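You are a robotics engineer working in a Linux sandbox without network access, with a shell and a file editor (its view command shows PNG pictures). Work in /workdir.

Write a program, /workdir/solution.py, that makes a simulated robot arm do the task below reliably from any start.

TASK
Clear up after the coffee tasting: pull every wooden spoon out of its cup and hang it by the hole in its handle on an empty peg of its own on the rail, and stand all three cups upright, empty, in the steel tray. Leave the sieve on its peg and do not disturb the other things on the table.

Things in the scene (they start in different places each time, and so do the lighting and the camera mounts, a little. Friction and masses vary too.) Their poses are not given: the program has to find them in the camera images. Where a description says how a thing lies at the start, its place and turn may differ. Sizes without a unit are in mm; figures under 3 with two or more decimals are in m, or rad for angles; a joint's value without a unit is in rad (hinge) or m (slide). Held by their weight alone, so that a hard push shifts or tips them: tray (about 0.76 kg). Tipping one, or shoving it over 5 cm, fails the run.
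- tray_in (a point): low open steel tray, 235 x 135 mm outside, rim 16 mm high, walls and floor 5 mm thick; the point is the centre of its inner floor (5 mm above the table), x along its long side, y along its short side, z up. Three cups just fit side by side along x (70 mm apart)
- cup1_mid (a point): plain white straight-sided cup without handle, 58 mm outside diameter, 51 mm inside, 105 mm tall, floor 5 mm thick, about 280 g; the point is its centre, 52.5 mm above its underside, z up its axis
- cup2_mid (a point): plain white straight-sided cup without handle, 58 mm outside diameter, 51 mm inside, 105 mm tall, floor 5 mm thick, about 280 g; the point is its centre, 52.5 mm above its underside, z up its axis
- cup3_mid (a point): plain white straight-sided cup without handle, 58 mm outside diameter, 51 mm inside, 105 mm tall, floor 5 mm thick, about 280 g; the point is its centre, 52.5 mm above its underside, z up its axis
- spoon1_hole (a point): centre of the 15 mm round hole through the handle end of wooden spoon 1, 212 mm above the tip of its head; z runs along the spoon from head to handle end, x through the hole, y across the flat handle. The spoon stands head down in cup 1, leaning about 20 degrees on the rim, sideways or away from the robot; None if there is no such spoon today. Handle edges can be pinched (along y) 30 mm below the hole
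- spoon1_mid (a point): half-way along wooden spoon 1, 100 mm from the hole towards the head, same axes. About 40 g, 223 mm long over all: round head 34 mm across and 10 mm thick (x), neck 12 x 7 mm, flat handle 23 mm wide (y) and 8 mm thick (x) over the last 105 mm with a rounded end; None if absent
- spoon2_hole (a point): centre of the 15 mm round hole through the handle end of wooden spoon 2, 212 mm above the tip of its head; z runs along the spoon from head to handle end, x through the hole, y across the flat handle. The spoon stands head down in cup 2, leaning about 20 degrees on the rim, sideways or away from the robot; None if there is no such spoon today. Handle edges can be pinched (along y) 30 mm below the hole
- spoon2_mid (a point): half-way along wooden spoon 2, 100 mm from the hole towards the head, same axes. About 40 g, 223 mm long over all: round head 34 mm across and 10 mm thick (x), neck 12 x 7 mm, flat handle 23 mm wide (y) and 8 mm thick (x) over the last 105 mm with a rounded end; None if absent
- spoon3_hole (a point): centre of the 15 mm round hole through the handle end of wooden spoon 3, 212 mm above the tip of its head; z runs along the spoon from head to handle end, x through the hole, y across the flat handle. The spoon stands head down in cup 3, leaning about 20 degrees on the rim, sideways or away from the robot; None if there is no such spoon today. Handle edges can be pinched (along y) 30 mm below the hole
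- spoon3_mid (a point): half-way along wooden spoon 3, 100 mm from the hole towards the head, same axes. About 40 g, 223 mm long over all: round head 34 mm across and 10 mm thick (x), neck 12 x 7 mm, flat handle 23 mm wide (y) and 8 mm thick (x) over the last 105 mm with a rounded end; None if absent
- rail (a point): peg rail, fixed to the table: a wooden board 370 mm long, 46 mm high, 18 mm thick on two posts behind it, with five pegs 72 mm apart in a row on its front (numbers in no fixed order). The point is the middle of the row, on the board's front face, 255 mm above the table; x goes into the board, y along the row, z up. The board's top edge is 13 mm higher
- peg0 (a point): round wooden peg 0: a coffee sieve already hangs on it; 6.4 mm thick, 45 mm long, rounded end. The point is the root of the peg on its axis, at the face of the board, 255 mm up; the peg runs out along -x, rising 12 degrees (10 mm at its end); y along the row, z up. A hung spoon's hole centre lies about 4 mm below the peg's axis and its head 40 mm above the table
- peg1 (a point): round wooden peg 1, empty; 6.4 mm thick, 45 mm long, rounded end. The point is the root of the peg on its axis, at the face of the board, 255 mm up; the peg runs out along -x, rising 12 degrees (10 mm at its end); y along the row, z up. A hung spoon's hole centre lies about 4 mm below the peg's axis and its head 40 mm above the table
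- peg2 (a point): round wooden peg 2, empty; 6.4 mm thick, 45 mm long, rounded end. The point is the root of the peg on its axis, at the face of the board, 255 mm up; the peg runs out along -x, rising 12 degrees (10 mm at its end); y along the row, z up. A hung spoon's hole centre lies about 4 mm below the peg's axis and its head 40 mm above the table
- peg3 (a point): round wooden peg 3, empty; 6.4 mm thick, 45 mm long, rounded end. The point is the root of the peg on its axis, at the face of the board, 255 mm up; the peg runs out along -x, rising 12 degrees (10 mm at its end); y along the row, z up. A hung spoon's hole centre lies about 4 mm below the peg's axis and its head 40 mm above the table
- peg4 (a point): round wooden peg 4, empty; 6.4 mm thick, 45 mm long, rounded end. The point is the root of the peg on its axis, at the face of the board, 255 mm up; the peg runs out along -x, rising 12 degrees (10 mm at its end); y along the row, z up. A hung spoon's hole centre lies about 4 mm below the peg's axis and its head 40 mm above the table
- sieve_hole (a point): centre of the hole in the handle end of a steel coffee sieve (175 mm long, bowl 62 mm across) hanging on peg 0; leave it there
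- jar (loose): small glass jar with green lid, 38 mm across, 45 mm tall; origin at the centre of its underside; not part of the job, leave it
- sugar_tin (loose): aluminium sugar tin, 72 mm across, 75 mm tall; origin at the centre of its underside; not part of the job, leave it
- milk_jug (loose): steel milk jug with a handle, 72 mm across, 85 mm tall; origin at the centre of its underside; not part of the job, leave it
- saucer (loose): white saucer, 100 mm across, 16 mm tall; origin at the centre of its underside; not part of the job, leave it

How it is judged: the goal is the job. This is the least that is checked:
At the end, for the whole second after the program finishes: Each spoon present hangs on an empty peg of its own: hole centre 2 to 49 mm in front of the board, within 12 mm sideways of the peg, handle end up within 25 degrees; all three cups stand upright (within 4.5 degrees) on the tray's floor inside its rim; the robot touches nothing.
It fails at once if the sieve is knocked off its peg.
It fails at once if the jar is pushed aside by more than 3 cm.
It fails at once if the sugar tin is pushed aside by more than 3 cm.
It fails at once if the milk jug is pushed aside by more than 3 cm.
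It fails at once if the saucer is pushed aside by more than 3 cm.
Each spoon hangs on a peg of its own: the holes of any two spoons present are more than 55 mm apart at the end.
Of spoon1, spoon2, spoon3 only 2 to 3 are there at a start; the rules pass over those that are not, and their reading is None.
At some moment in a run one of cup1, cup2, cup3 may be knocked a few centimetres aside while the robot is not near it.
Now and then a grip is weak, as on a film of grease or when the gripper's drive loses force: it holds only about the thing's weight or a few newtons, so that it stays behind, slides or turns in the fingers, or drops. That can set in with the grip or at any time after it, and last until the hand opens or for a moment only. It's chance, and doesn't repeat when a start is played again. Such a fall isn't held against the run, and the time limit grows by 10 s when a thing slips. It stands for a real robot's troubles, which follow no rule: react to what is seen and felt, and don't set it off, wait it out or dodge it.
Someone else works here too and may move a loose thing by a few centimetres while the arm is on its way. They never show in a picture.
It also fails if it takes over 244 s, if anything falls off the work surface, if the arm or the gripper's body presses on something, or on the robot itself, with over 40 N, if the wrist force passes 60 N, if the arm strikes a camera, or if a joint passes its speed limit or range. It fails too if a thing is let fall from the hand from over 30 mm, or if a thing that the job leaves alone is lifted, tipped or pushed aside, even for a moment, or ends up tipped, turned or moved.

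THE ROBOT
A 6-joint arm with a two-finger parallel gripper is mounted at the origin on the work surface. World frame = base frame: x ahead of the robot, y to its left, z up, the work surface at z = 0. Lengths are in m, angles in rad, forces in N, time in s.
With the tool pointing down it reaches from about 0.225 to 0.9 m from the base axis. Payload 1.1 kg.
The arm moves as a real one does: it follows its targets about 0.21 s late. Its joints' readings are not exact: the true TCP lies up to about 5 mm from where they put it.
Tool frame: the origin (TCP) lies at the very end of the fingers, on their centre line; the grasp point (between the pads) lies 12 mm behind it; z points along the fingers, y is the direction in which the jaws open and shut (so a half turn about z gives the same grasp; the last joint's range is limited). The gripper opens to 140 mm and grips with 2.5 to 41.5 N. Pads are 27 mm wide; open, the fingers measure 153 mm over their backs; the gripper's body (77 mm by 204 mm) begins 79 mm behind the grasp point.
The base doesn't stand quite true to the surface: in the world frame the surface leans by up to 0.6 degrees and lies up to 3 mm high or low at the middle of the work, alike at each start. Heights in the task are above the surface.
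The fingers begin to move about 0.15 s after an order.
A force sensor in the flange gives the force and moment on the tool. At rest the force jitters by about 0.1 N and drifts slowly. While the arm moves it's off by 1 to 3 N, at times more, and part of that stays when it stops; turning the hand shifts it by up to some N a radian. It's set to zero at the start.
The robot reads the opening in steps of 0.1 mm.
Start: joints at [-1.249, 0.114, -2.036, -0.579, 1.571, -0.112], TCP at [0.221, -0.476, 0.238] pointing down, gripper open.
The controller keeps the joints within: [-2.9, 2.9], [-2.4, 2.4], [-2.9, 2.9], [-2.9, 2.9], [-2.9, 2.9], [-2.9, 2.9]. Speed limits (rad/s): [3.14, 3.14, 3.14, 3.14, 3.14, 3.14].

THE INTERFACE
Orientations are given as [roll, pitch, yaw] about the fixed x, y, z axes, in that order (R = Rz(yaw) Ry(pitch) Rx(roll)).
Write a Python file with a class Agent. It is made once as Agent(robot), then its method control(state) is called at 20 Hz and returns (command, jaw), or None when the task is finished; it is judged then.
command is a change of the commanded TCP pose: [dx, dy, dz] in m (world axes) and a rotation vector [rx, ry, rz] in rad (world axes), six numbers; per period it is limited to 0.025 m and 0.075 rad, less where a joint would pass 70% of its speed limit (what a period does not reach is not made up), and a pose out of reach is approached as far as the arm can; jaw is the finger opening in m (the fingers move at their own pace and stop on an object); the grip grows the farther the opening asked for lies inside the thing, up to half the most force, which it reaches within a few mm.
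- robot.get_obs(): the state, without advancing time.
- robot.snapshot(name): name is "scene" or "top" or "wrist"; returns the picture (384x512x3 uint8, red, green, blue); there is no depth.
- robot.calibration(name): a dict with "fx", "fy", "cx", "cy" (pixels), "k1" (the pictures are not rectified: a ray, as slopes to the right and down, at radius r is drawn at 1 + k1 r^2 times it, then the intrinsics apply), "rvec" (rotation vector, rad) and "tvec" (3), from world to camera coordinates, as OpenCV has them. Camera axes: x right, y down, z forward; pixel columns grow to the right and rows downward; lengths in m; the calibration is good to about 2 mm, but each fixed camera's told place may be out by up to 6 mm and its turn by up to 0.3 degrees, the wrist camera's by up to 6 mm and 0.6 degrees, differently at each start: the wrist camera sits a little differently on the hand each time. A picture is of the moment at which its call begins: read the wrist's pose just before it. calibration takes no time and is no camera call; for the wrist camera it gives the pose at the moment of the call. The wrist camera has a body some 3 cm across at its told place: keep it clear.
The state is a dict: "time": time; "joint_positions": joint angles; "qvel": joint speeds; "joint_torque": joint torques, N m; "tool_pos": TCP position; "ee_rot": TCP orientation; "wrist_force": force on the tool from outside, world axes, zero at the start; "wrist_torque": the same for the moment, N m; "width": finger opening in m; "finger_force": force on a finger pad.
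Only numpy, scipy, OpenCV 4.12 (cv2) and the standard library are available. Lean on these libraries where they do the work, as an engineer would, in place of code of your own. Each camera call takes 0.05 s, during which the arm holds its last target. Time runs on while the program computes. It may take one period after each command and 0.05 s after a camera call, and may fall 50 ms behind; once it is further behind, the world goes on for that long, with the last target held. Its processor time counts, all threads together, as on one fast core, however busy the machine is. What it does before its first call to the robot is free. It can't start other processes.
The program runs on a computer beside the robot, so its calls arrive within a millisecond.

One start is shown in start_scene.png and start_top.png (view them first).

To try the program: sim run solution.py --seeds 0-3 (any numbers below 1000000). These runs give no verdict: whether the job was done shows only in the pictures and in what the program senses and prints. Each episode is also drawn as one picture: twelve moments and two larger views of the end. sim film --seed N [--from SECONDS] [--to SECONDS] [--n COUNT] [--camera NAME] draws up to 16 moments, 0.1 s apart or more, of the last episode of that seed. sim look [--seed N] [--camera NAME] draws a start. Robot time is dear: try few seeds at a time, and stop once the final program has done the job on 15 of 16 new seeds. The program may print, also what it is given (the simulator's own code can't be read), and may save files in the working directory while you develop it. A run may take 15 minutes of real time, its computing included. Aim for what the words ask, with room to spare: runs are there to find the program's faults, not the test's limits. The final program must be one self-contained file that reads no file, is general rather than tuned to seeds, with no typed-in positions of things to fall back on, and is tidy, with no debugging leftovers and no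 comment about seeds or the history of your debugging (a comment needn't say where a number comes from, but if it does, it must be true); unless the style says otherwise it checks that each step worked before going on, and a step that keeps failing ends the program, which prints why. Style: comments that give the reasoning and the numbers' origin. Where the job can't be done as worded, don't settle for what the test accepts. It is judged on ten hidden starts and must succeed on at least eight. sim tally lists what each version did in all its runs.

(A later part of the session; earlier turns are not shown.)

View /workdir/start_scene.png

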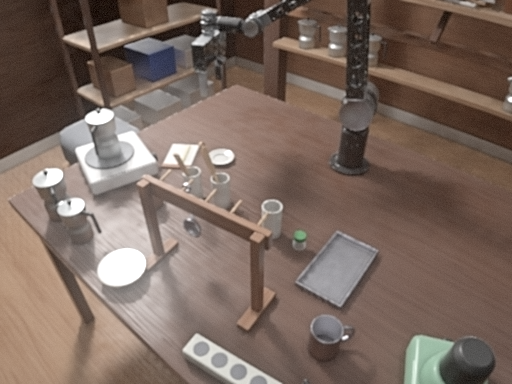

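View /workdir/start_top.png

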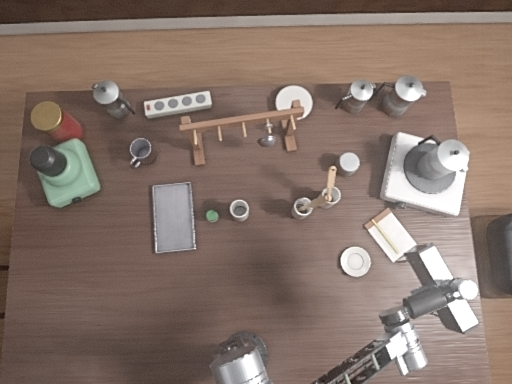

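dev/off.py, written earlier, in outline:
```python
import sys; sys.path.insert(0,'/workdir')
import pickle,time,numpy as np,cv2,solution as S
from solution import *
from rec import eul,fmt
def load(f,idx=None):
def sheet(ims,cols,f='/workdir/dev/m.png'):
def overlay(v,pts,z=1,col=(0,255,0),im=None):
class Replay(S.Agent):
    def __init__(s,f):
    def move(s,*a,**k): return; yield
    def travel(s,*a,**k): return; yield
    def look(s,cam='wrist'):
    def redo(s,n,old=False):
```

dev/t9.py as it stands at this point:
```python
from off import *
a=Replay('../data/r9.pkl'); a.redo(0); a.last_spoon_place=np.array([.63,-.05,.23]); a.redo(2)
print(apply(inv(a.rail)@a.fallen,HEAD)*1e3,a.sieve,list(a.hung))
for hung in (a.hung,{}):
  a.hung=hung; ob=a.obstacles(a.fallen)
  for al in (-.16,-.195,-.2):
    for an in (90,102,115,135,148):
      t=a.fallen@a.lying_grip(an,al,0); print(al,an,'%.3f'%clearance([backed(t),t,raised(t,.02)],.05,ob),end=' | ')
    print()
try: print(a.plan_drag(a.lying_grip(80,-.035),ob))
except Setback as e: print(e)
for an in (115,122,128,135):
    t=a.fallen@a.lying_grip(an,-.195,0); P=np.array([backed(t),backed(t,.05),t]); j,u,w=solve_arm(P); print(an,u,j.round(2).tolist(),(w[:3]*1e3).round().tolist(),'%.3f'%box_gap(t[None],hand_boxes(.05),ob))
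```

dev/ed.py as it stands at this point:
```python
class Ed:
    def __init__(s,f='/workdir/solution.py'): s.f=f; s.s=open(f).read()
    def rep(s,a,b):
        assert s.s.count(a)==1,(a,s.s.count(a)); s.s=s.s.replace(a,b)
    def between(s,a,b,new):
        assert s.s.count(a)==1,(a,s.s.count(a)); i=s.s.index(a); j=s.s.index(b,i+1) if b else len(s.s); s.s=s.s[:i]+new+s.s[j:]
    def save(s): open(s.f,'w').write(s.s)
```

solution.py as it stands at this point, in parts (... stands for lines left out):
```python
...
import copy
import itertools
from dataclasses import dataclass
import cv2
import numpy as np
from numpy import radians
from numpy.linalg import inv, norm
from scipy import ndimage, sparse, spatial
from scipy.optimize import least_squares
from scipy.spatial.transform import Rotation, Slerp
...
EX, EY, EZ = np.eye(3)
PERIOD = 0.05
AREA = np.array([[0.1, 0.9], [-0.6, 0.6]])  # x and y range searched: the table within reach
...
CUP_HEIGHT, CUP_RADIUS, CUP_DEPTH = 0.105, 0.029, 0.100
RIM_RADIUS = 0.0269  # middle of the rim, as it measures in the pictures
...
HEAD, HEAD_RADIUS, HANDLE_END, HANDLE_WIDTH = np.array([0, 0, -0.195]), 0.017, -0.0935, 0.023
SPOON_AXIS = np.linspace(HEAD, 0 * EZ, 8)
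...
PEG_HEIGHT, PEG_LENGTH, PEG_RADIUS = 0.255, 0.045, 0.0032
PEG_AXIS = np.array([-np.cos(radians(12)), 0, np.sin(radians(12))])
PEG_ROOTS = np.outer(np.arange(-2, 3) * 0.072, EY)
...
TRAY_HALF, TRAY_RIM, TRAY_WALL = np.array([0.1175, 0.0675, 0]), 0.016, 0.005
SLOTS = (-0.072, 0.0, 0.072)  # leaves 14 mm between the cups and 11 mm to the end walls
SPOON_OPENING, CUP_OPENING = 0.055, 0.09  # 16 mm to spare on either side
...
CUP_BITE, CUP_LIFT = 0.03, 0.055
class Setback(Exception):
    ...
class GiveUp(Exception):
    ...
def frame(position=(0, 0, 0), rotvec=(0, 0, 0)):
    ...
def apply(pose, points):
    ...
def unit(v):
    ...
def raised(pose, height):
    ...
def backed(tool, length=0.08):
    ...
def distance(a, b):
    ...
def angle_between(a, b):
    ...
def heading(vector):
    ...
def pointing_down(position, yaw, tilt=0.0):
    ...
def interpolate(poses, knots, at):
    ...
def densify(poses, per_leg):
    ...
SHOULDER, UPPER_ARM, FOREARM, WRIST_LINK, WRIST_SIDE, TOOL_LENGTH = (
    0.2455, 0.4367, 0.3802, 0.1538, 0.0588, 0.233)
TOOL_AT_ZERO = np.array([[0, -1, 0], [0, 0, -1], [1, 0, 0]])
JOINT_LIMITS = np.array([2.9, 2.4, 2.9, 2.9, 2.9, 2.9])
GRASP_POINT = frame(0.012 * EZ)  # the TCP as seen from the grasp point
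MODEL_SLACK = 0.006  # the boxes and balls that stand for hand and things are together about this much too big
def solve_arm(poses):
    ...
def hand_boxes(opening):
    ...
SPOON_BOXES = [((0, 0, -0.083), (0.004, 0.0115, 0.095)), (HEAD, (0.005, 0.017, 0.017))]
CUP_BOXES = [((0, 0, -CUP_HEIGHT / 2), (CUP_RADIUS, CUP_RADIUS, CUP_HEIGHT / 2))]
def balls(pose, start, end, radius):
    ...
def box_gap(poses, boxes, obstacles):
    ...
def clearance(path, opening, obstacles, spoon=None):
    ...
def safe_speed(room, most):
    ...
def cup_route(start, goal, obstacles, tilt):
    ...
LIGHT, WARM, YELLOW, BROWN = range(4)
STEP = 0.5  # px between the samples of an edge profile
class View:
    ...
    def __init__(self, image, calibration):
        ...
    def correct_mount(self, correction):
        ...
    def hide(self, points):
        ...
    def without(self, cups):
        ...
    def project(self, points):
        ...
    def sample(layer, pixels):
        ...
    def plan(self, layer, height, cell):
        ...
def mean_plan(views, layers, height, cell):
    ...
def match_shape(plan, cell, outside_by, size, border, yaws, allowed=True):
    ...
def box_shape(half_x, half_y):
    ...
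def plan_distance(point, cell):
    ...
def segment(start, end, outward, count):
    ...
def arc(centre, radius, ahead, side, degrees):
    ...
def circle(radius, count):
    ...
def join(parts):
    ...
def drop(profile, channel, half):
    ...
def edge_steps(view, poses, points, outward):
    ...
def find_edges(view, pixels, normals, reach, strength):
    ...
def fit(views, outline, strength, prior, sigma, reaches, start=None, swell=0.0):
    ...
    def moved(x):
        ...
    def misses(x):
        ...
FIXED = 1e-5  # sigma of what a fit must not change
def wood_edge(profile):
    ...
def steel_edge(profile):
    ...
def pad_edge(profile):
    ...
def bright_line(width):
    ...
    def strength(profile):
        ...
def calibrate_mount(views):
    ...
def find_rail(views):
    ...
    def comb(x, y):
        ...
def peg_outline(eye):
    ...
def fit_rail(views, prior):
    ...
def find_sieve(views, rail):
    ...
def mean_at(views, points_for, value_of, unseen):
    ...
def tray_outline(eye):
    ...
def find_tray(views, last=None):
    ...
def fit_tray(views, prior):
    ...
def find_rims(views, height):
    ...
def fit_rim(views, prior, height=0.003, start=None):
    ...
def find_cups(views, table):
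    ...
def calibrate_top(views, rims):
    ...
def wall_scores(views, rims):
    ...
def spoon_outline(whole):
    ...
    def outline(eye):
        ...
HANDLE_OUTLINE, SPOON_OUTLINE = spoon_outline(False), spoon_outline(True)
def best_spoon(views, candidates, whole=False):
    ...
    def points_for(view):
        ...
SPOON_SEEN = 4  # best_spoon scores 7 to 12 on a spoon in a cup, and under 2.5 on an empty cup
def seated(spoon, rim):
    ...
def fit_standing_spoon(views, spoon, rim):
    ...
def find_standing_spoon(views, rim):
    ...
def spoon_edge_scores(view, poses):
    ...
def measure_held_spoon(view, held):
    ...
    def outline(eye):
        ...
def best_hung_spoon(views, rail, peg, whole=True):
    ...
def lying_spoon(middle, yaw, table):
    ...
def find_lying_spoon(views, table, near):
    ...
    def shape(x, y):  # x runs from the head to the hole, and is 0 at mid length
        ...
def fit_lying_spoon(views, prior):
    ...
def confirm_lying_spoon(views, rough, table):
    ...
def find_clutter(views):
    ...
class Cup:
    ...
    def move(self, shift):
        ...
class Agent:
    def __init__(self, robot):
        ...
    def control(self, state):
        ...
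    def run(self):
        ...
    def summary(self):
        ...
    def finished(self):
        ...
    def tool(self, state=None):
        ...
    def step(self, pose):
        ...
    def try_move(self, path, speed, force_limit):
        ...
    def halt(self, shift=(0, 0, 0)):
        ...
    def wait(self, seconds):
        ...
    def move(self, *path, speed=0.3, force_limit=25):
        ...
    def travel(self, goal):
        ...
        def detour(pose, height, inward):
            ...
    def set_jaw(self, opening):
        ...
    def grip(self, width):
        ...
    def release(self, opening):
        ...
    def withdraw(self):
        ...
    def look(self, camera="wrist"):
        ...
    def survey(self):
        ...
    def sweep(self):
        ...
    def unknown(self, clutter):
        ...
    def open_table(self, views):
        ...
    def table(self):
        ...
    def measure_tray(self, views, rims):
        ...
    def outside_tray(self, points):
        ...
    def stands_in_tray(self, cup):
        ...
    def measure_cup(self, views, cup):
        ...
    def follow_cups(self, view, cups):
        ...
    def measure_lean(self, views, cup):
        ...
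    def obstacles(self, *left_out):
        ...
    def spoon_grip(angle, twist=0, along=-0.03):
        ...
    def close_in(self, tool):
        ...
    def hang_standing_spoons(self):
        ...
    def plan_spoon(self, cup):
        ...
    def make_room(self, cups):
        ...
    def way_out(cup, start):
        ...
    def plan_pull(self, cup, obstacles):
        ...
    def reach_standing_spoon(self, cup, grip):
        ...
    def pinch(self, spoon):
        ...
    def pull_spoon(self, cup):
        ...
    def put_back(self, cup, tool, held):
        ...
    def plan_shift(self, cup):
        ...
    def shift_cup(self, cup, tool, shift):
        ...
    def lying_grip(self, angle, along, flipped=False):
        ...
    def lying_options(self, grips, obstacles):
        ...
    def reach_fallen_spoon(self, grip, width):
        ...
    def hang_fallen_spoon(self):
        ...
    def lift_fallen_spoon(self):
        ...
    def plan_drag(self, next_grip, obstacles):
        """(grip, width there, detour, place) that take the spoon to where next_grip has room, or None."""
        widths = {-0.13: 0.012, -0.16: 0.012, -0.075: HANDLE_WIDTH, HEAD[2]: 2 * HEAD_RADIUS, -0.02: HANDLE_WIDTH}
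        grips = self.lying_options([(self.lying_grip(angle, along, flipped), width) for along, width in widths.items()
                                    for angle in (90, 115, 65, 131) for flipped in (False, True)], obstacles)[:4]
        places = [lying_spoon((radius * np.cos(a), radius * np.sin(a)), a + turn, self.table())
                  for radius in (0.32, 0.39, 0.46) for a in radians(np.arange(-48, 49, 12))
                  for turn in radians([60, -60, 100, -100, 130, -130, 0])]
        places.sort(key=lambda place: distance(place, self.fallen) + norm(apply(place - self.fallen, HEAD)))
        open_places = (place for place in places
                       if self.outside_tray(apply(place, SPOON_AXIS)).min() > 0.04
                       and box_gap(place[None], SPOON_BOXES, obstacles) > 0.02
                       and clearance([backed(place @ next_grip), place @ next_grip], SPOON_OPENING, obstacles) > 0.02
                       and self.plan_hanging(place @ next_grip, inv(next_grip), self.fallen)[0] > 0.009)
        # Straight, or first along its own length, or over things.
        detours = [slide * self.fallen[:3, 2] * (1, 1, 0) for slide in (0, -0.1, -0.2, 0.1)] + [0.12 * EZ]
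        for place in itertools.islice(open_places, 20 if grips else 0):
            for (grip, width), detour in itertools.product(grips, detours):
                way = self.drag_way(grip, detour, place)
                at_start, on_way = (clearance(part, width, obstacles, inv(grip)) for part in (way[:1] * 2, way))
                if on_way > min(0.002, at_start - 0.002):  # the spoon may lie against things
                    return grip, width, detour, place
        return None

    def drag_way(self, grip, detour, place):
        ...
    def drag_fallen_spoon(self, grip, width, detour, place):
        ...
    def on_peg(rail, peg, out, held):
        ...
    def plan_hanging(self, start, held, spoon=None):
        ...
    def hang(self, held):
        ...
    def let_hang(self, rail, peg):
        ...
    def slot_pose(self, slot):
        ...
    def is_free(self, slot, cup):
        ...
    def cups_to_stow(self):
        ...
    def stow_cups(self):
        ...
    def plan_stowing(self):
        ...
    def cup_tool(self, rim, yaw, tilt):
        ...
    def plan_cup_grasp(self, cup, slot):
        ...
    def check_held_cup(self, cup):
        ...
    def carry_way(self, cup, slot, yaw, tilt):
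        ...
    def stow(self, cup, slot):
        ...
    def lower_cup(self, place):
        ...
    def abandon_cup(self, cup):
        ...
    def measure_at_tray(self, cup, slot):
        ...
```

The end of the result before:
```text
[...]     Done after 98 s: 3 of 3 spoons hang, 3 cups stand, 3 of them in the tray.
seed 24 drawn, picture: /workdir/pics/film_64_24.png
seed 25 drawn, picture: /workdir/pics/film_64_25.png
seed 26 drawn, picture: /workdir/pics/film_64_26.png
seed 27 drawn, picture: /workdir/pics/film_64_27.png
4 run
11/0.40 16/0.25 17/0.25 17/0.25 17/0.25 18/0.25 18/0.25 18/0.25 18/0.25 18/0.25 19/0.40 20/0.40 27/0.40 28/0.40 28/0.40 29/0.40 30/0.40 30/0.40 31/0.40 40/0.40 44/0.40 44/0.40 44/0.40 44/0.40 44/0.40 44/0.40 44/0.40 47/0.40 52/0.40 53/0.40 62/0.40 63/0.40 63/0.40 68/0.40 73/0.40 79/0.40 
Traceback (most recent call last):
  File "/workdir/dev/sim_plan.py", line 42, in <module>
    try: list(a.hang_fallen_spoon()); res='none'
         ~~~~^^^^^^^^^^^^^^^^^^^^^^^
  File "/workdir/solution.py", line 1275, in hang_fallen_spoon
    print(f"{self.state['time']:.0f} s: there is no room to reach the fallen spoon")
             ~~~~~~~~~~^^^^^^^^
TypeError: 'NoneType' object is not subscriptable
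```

```bash
cd /workdir/dev; cat > t9.py <<'E'
from off import *
a=Replay('../data/r23.pkl'); a.redo(0); a.last_spoon_place=np.array([.55,-.09,.23]); a.redo(len(a.tops)-1); a.draw()
print(apply(inv(a.rail)@a.fallen,HEAD)*1e3,a.sieve,list(a.hung)); ob=a.obstacles(a.fallen)
for al,w in ((-.13,.012),(-.16,.012),(-.195,.034)):
    for an in (90,115,131):
      t=a.fallen@a.lying_grip(an,al,0); print(al,an,'%.3f'%clearance([backed(t),t,raised(t,.02)],w+.016,ob),end=' | ')
    print()
ph=a.plan_hanging
def g(s,*x):
    r=ph(s,*x); print('place',s[:2,3]*1e3,'%.0f'%np.degrees(heading(s[:3,0])),'hang %.3f'%r[0],r[1]); return r
a.plan_hanging=g
print(a.plan_drag(a.lying_grip(80,-.035),ob))
E
python3 t9.py | head -50
```

View /workdir/dev/m.png

```text
[ -59.3  -42.4 -247.5] 3 [0, 4]
-0.13 90 -0.048 | -0.13 115 -0.017 | -0.13 131 -0.017 | 
-0.16 90 -0.034 | -0.16 115 -0.017 | -0.16 131 -0.017 | 
-0.195 90 -0.018 | -0.195 115 -0.017 | -0.195 131 -0.012 | 
None
```

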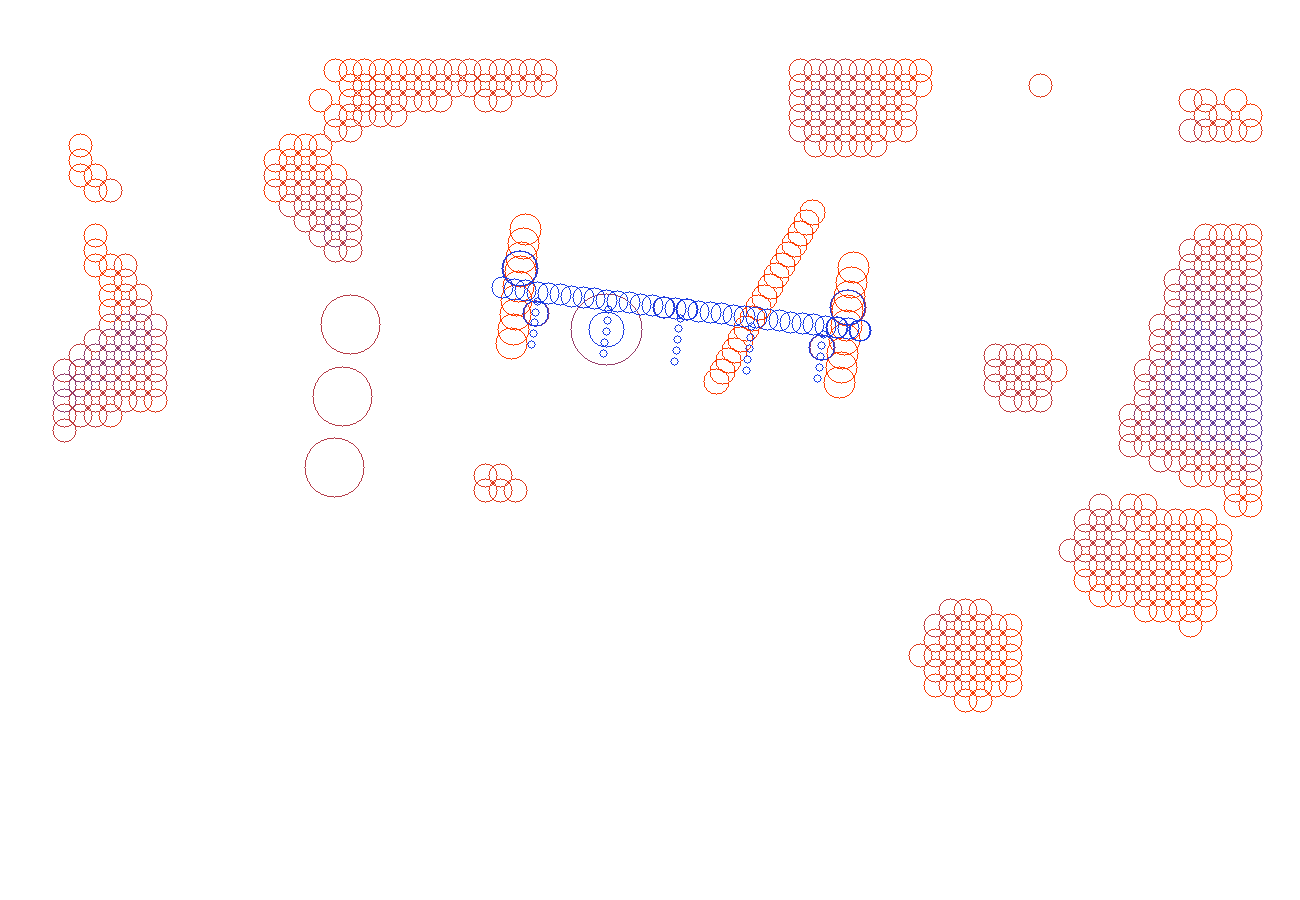

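```bash
cd /workdir && python3 - <<'E'
import sys,re; sys.path.insert(0,'dev')
from ed import Ed
e=Ed()
e.between('''        grips = self.lying_options([(self.lying_grip(angle, along, flipped), width)''',"        places = [lying_spoon(",'''        grips = [(self.lying_grip(angle, along, flipped), width) for along, width in widths.items()
                 for angle in (90, 115, 65, 131) for flipped in (False, True)]
        # The head is round, so the hand may come at it askew.
        grips += [(frame(HEAD, turn * EX) @ frame(-HEAD) @ self.lying_grip(angle, HEAD[2]), 2 * HEAD_RADIUS)
                  for turn in radians([20, -20, 40, -40]) for angle in (115, 131)]
        grips = self.lying_options(grips, obstacles)[:4]
''')
e.save()
E
cd dev; python3 t9.py | tail -12; cd ..; sed -n 1,130p solution.py
```

```bash
cd /workdir; grep -n "#" solution.py | sed -n 20,200p | cut -c1-170
```

```text
place [241.5 349.7] 108 hang -1.000 2
place [160.8 271.1] 148 hang -1.000 2
place [194.7 297.6] 108 hang -1.000 2
place [269.7 227.5] -82 hang -1.000 2
place [303.1 336.6] 48 hang -1.000 2
place [207.6 323.2] 148 hang -1.000 2
place [256.2 284.6] 48 hang -1.000 2
place [198.1 292. ] 178 hang -1.000 2
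place [288.4 401.7] 108 hang -1.000 2
place [316.6 279.5] -82 hang -1.000 2
place [254.4 375.2] 148 hang -1.000 2
None
"""Hang the wooden spoons on the peg rail, then stand the cups in the tray.

Things are found by colour in plan views and then measured by fitting their known outlines to
edges in the wrist pictures.  Whatever must be exact (hole against peg, cup against tray) is
measured last in one and the same picture, so the errors of arm and camera mount cancel.

Poses are 4 x 4 matrices.  Lengths are in m, angles in rad; sizes of things are those of the task.
"""
import copy
import itertools
from dataclasses import dataclass

import cv2
import numpy as np
from numpy import radians
from numpy.linalg import inv, norm
from scipy import ndimage, sparse, spatial
from scipy.optimize import least_squares
from scipy.spatial.transform import Rotation, Slerp

cv2.setNumThreads(1)  # the time of all threads counts, so more of them gain nothing

EX, EY, EZ = np.eye(3)
PERIOD = 0.05
AREA = np.array([[0.1, 0.9], [-0.6, 0.6]])  # x and y range searched: the table within reach

# Cup frame: centre of the rim, z up.
CUP_HEIGHT, CUP_RADIUS, CUP_DEPTH = 0.105, 0.029, 0.100
RIM_RADIUS = 0.0269  # middle of the rim, as it measures in the pictures
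# Spoon frame: centre of the hole, axes as in the task.
HEAD, HEAD_RADIUS, HANDLE_END, HANDLE_WIDTH = np.array([0, 0, -0.195]), 0.017, -0.0935, 0.023
SPOON_AXIS = np.linspace(HEAD, 0 * EZ, 8)
# Rail frame as in the task.
PEG_HEIGHT, PEG_LENGTH, PEG_RADIUS = 0.255, 0.045, 0.0032
PEG_AXIS = np.array([-np.cos(radians(12)), 0, np.sin(radians(12))])
PEG_ROOTS = np.outer(np.arange(-2, 3) * 0.072, EY)
# Tray frame: centre of its underside, x along the long side.
TRAY_HALF, TRAY_RIM, TRAY_WALL = np.array([0.1175, 0.0675, 0]), 0.016, 0.005
SLOTS = (-0.072, 0.0, 0.072)  # leaves 14 mm between the cups and 11 mm to the end walls

SPOON_OPENING, CUP_OPENING = 0.055, 0.09  # 16 mm to spare on either side
# The pads reach 30 mm down the cup and it is carried 55 mm up: if it slips it falls free of the
# fingers, so that they cannot drag it over, and not far enough to topple.
CUP_BITE, CUP_LIFT = 0.03, 0.055


class Setback(Exception):
    """A step did not work; it may be tried again after a new look at the table."""


class GiveUp(Exception):
    """The job cannot go on."""


# ---------------------------------------------------------------------------------- geometry

def frame(position=(0, 0, 0), rotvec=(0, 0, 0)):
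    pose = np.eye(4)
    pose[:3, :3] = cv2.Rodrigues(np.array(rotvec, float))[0]
    pose[:3, 3] = position
    return pose


def apply(pose, points):
    """Points through one pose, or (n, 3) points through each of a stack of poses."""
    place = pose[:3, 3] if pose.ndim == 2 else pose[:, None, :3, 3]
    return np.asarray(points) @ pose[..., :3, :3].swapaxes(-1, -2) + place


def unit(v):
    return v / (norm(v, axis=-1, keepdims=True) + 1e-12)


def raised(pose, height):
    return frame(height * EZ) @ pose


def backed(tool, length=0.08):
    """A tool pose drawn back along the fingers."""
    return tool @ frame(-length * EZ)


def distance(a, b):
    return norm(a[:3, 3] - b[:3, 3])


def angle_between(a, b):
    return Rotation.from_matrix(a[..., :3, :3] @ b[..., :3, :3].swapaxes(-1, -2)).magnitude()


def heading(vector):
    return np.arctan2(vector[1], vector[0])


def pointing_down(position, yaw, tilt=0.0):
    """Tool pose with the camera's side towards yaw and the fingers tilted that way."""
    return frame(position, yaw * EZ) @ frame(rotvec=-tilt * EY) @ frame(rotvec=np.pi * EX)


def interpolate(poses, knots, at):
    poses = np.asarray(poses)
    result = np.tile(np.eye(4), (len(at), 1, 1))
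    result[:, :3, :3] = Slerp(knots, Rotation.from_matrix(poses[:, :3, :3]))(at).as_matrix()
    result[:, :3, 3] = np.transpose([np.interp(at, knots, poses[:, i, 3]) for i in range(3)])
    return result


def densify(poses, per_leg):
    legs = len(poses) - 1
    return interpolate(poses, np.arange(legs + 1), np.linspace(0, legs, legs * per_leg + 1))


# ----------------------------------------------------------------------- the arm and its room

# Link lengths, fitted to the joint angles and tool poses that the arm reports.
SHOULDER, UPPER_ARM, FOREARM, WRIST_LINK, WRIST_SIDE, TOOL_LENGTH = (
    0.2455, 0.4367, 0.3802, 0.1538, 0.0588, 0.233)
TOOL_AT_ZERO = np.array([[0, -1, 0], [0, 0, -1], [1, 0, 0]])
JOINT_LIMITS = np.array([2.9, 2.4, 2.9, 2.9, 2.9, 2.9])
GRASP_POINT = frame(0.012 * EZ)  # the TCP as seen from the grasp point
MODEL_SLACK = 0.006  # the boxes and balls that stand for hand and things are together about this much too big


def solve_arm(poses):
    """Joint angles for tool poses, whether they are usable, and balls around the wrist joints."""
    wrist = poses[:, :3, 3] - TOOL_LENGTH * poses[:, :3, 2]
    radial = np.sqrt(np.maximum(wrist[:, 0] ** 2 + wrist[:, 1] ** 2 - WRIST_SIDE ** 2, 0))
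    q1 = heading(wrist.T) - np.arctan2(WRIST_SIDE, radial)
    base = Rotation.from_rotvec(np.outer(q1, EZ))
    pitch, q5, roll = (base.inv() * Rotation.from_matrix(poses[:, :3, :3] @ TOOL_AT_ZERO.T)).as_euler("YZY").T
```

```text
202:    # Dear within 6 cm of a thing, since things get moved by a few cm.
220:# ---------------------------------------------------------------------------------- pictures
223:STEP = 0.5  # px between the samples of an edge profile
241:        middle = np.s_[100:300:4, ::4]  # mostly table in every camera
253:        # The gripper's body fills the picture below this point of the tool frame.
321:# ---------------------------------------------------------------------------- outline fitting
322:# An outline is three arrays: points, directions along it, and directions out of the thing.
358:    offsets = np.arange(-reach - 5, reach + 5 + STEP, STEP)  # 5 px extra for the filters
400:        # arcsinh lets wrong edges lose their pull, which the prior (x itself) must not.  The step is
401:        # solved for, not x, because the solver scales its first move by the size of its start.
407:FIXED = 1e-5  # sigma of what a fit must not change
411:    # Colour is blurred over some px, so it only picks the edge; brightness then places it.
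431:# --------------------------------------------------------------------------------- the things
436:    # Tip and far side of each pad's face, as measured in wrist pictures.
443:    # Over several views the background evens out while the dark, grey pads stay.
446:    across = outline[2] * (0.0015, 0, 0.003)  # about 2 px either way
472:        end = root + PEG_LENGTH * PEG_AXIS  # the round tip comes on top of that
508:        middle = middle + (0 if out @ (eye - middle) > 0 else TRAY_RIM) * EZ  # a wall in view ends at the table
573:        mouth = 1.15 * CUP_RADIUS * view.matrix[0, 0] / distance(view.pose, rims[0])  # px; it hides the wall
577:    return (total + 0.7 * 10) / (count + 10)  # with little in view, the score stays near a true pose's 0.7
582:    # With half thicknesses; the long edges are rounded, which makes them seem thinner.
596:        # Where the narrow side is in view, the silhouette is the edge of the far face.
624:SPOON_SEEN = 4  # best_spoon scores 7 to 12 on a spoon in a cup, and under 2.5 on an empty cup
634:    # The handle is seen nearly end-on, so its height is better known from the cup than from edges.
658:    # Ends and shoulders count most: the long sides fit almost any slip.  Hidden points count as faint.
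671:    # One picture tells depth poorly, so unless it has slipped the spoon keeps its place across the pads.
703:    def shape(x, y):  # x runs from the head to the hole, and is 0 at mid length
735:        # The hull towers over flat things, so a tall cell counts only if it is well founded.
736:        # Low cells need not be: a shiny tin mirrors the table.
752:# ----------------------------------------------------------------------------------- the job
759:        self.mount, self.top_mount = None, np.eye(4)  # corrections of the cameras' told poses
761:        self.held_width = None  # finger opening at the grip, as long as a thing is held
762:        self.held_cup = None  # pose of a held cup in the tool frame
763:        self.mind_force = False  # whether a fall of the finger force breaks off the move
767:        self.hung, self.bare_pegs = {}, {}  # by peg: pose of its spoon, and its score without one
768:        self.spoon_count = 2  # the least there can be; raised when more are seen
782:                    yield from self.hang_fallen_spoon()  # first, as hung spoons may shut it in
807:    # ------------------------------------------------------------------------------- moving
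823:        if self.held_width and self.mind_force and self.state["finger_force"] < 16:  # a sound grip has 20.7 N
831:        # 1.7 rad/s keeps the joints under the 2.2 at which the controller would cut a command short.
836:        pace = np.convolve(np.ones(int(knots[-1] / PERIOD) + 1), np.ones(2 + int(12 * speed)))  # soft start and stop
838:        # The sensor drifts, so force counts from the start of the move, unless that starts in a contact.
850:                break  # the arm is 0.21 s late, so it cannot be at rest sooner
852:            self.target = self.tool()  # the controller has cut commands short, and does not make them up
873:            drawn_in = frame(-inward * unit(pose[:3, 3] * (1, 1, 0))) @ pose  # out from under the pegs
880:        middle = (start[:3, 3] + goal[:3, 3]) / 2  # a way for when the hand must turn the long way round
913:    # ------------------------------------------------------------------------------ looking
928:        if len(self.cups) < 3:  # one may have been knocked between two of the pictures
936:        # An arc at mid reach, 9 cm above the rail, with the camera looking down and a little ahead.
947:        fixed.append(self.look("top"))  # now the arm hides another part of the table
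962:        # A bare peg scores the same each time, within 0.3; a spoon on it adds 3 or more.
998:        # A search can be misled when both ends are hidden, so the last place is always tried too.
1024:        tolerance = 0.016 if view.hand is None else 0.007  # the top camera is the coarser one
1055:        for y in (-0.165, 0.165):  # posts and feet, as measured in the pictures
1064:    # ------------------------------------------------------------------------------- spoons
1086:            # Spoons near the rail go first, if they have room: they would be in the way of hanging.
1131:        overhead = box_gap(rising, SPOON_BOXES, obstacles[obstacles[:, 2] > 0.22])  # the pegs and what hangs on them
1161:        # From so near, its place across the line of sight is exact; depth and slope stay as found.
1170:        return frame(-apply(held, -0.03 * EZ)[1] * EY) @ held  # the fingers have centred it
1184:        cup.spoon, self.mind_force = None, False  # from here on the peg is the nearest safe place
1193:            yield from self.wait(0.25)  # for the arm to stand; the spoon may have turned in the fingers
1257:        # The handle is only 8 mm thick: feel for the table, which halts the fingers just off it.
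1262:        # The fingers must be near square to the table; 80 degrees to the handle still allows hanging.
1276:                return  # there may be, once the cups are out of the way
1298:        # The head is round, so the hand may come at it askew.
1311:        # Straight, or first along its own length, or over things.
1317:                if on_way > min(0.002, at_start - 0.002):  # the spoon may lie against things
1322:        tool = raised(self.fallen @ grip, 0.02)  # clear of the tray's rim and the rail's feet
1353:            for height in (0.14, 0.25):  # of the head: over the cups only, or over the other spoons too
1356:                if head_height < 0.1:  # a spoon from the table swings upright only when it has risen by its length
1360:                if self.fallen is not None and self.fallen is not spoon:  # leave the way to it open
1373:            # Line up with the hole 11 mm short of the peg's tip, until a new look agrees.
1375:                yield from self.wait(0.15)  # the arm creeps the last mm
1385:            # 24 mm from the board the finger tips, which stand out 17 mm, are still clear of it.
1391:                    break  # the handle has passed the tip by 20 mm without being held back by it
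1393:            # The round tip pushes the hole's edge towards the middle; a flat miss is mostly in height.
1405:        spoon, score = best_hung_spoon([self.look()], rail, peg, whole=False)  # the head may still swing
1410:    # --------------------------------------------------------------------------------- cups
1434:        # The nearest cup clears the way for the rest; one that is off its slot is put right only if it
1435:        # takes up the last place.  Filling from the robot's end leaves the far end of the tray in view.
1491:        for lift in [CUP_LIFT] * int(room > 0.006) + [0.125, 0.2]:  # higher only if it must be
1492:            for power in (1, 0.3, 3):  # turn the hand evenly, early or late
1517:            return  # seen from near by, it is in its place already
1528:            # The tray may be moved at any time: look at it from 13 cm away and again above the slot.
1535:            for inward in (0, 0.06, 0.1):  # by 4 and 7 mm from an end, if the cup meets the tray's rim
1561:        return self.target[2, 3] - down[2, 3] < 0.007  # the tray's rim is 11 mm above its floor
```

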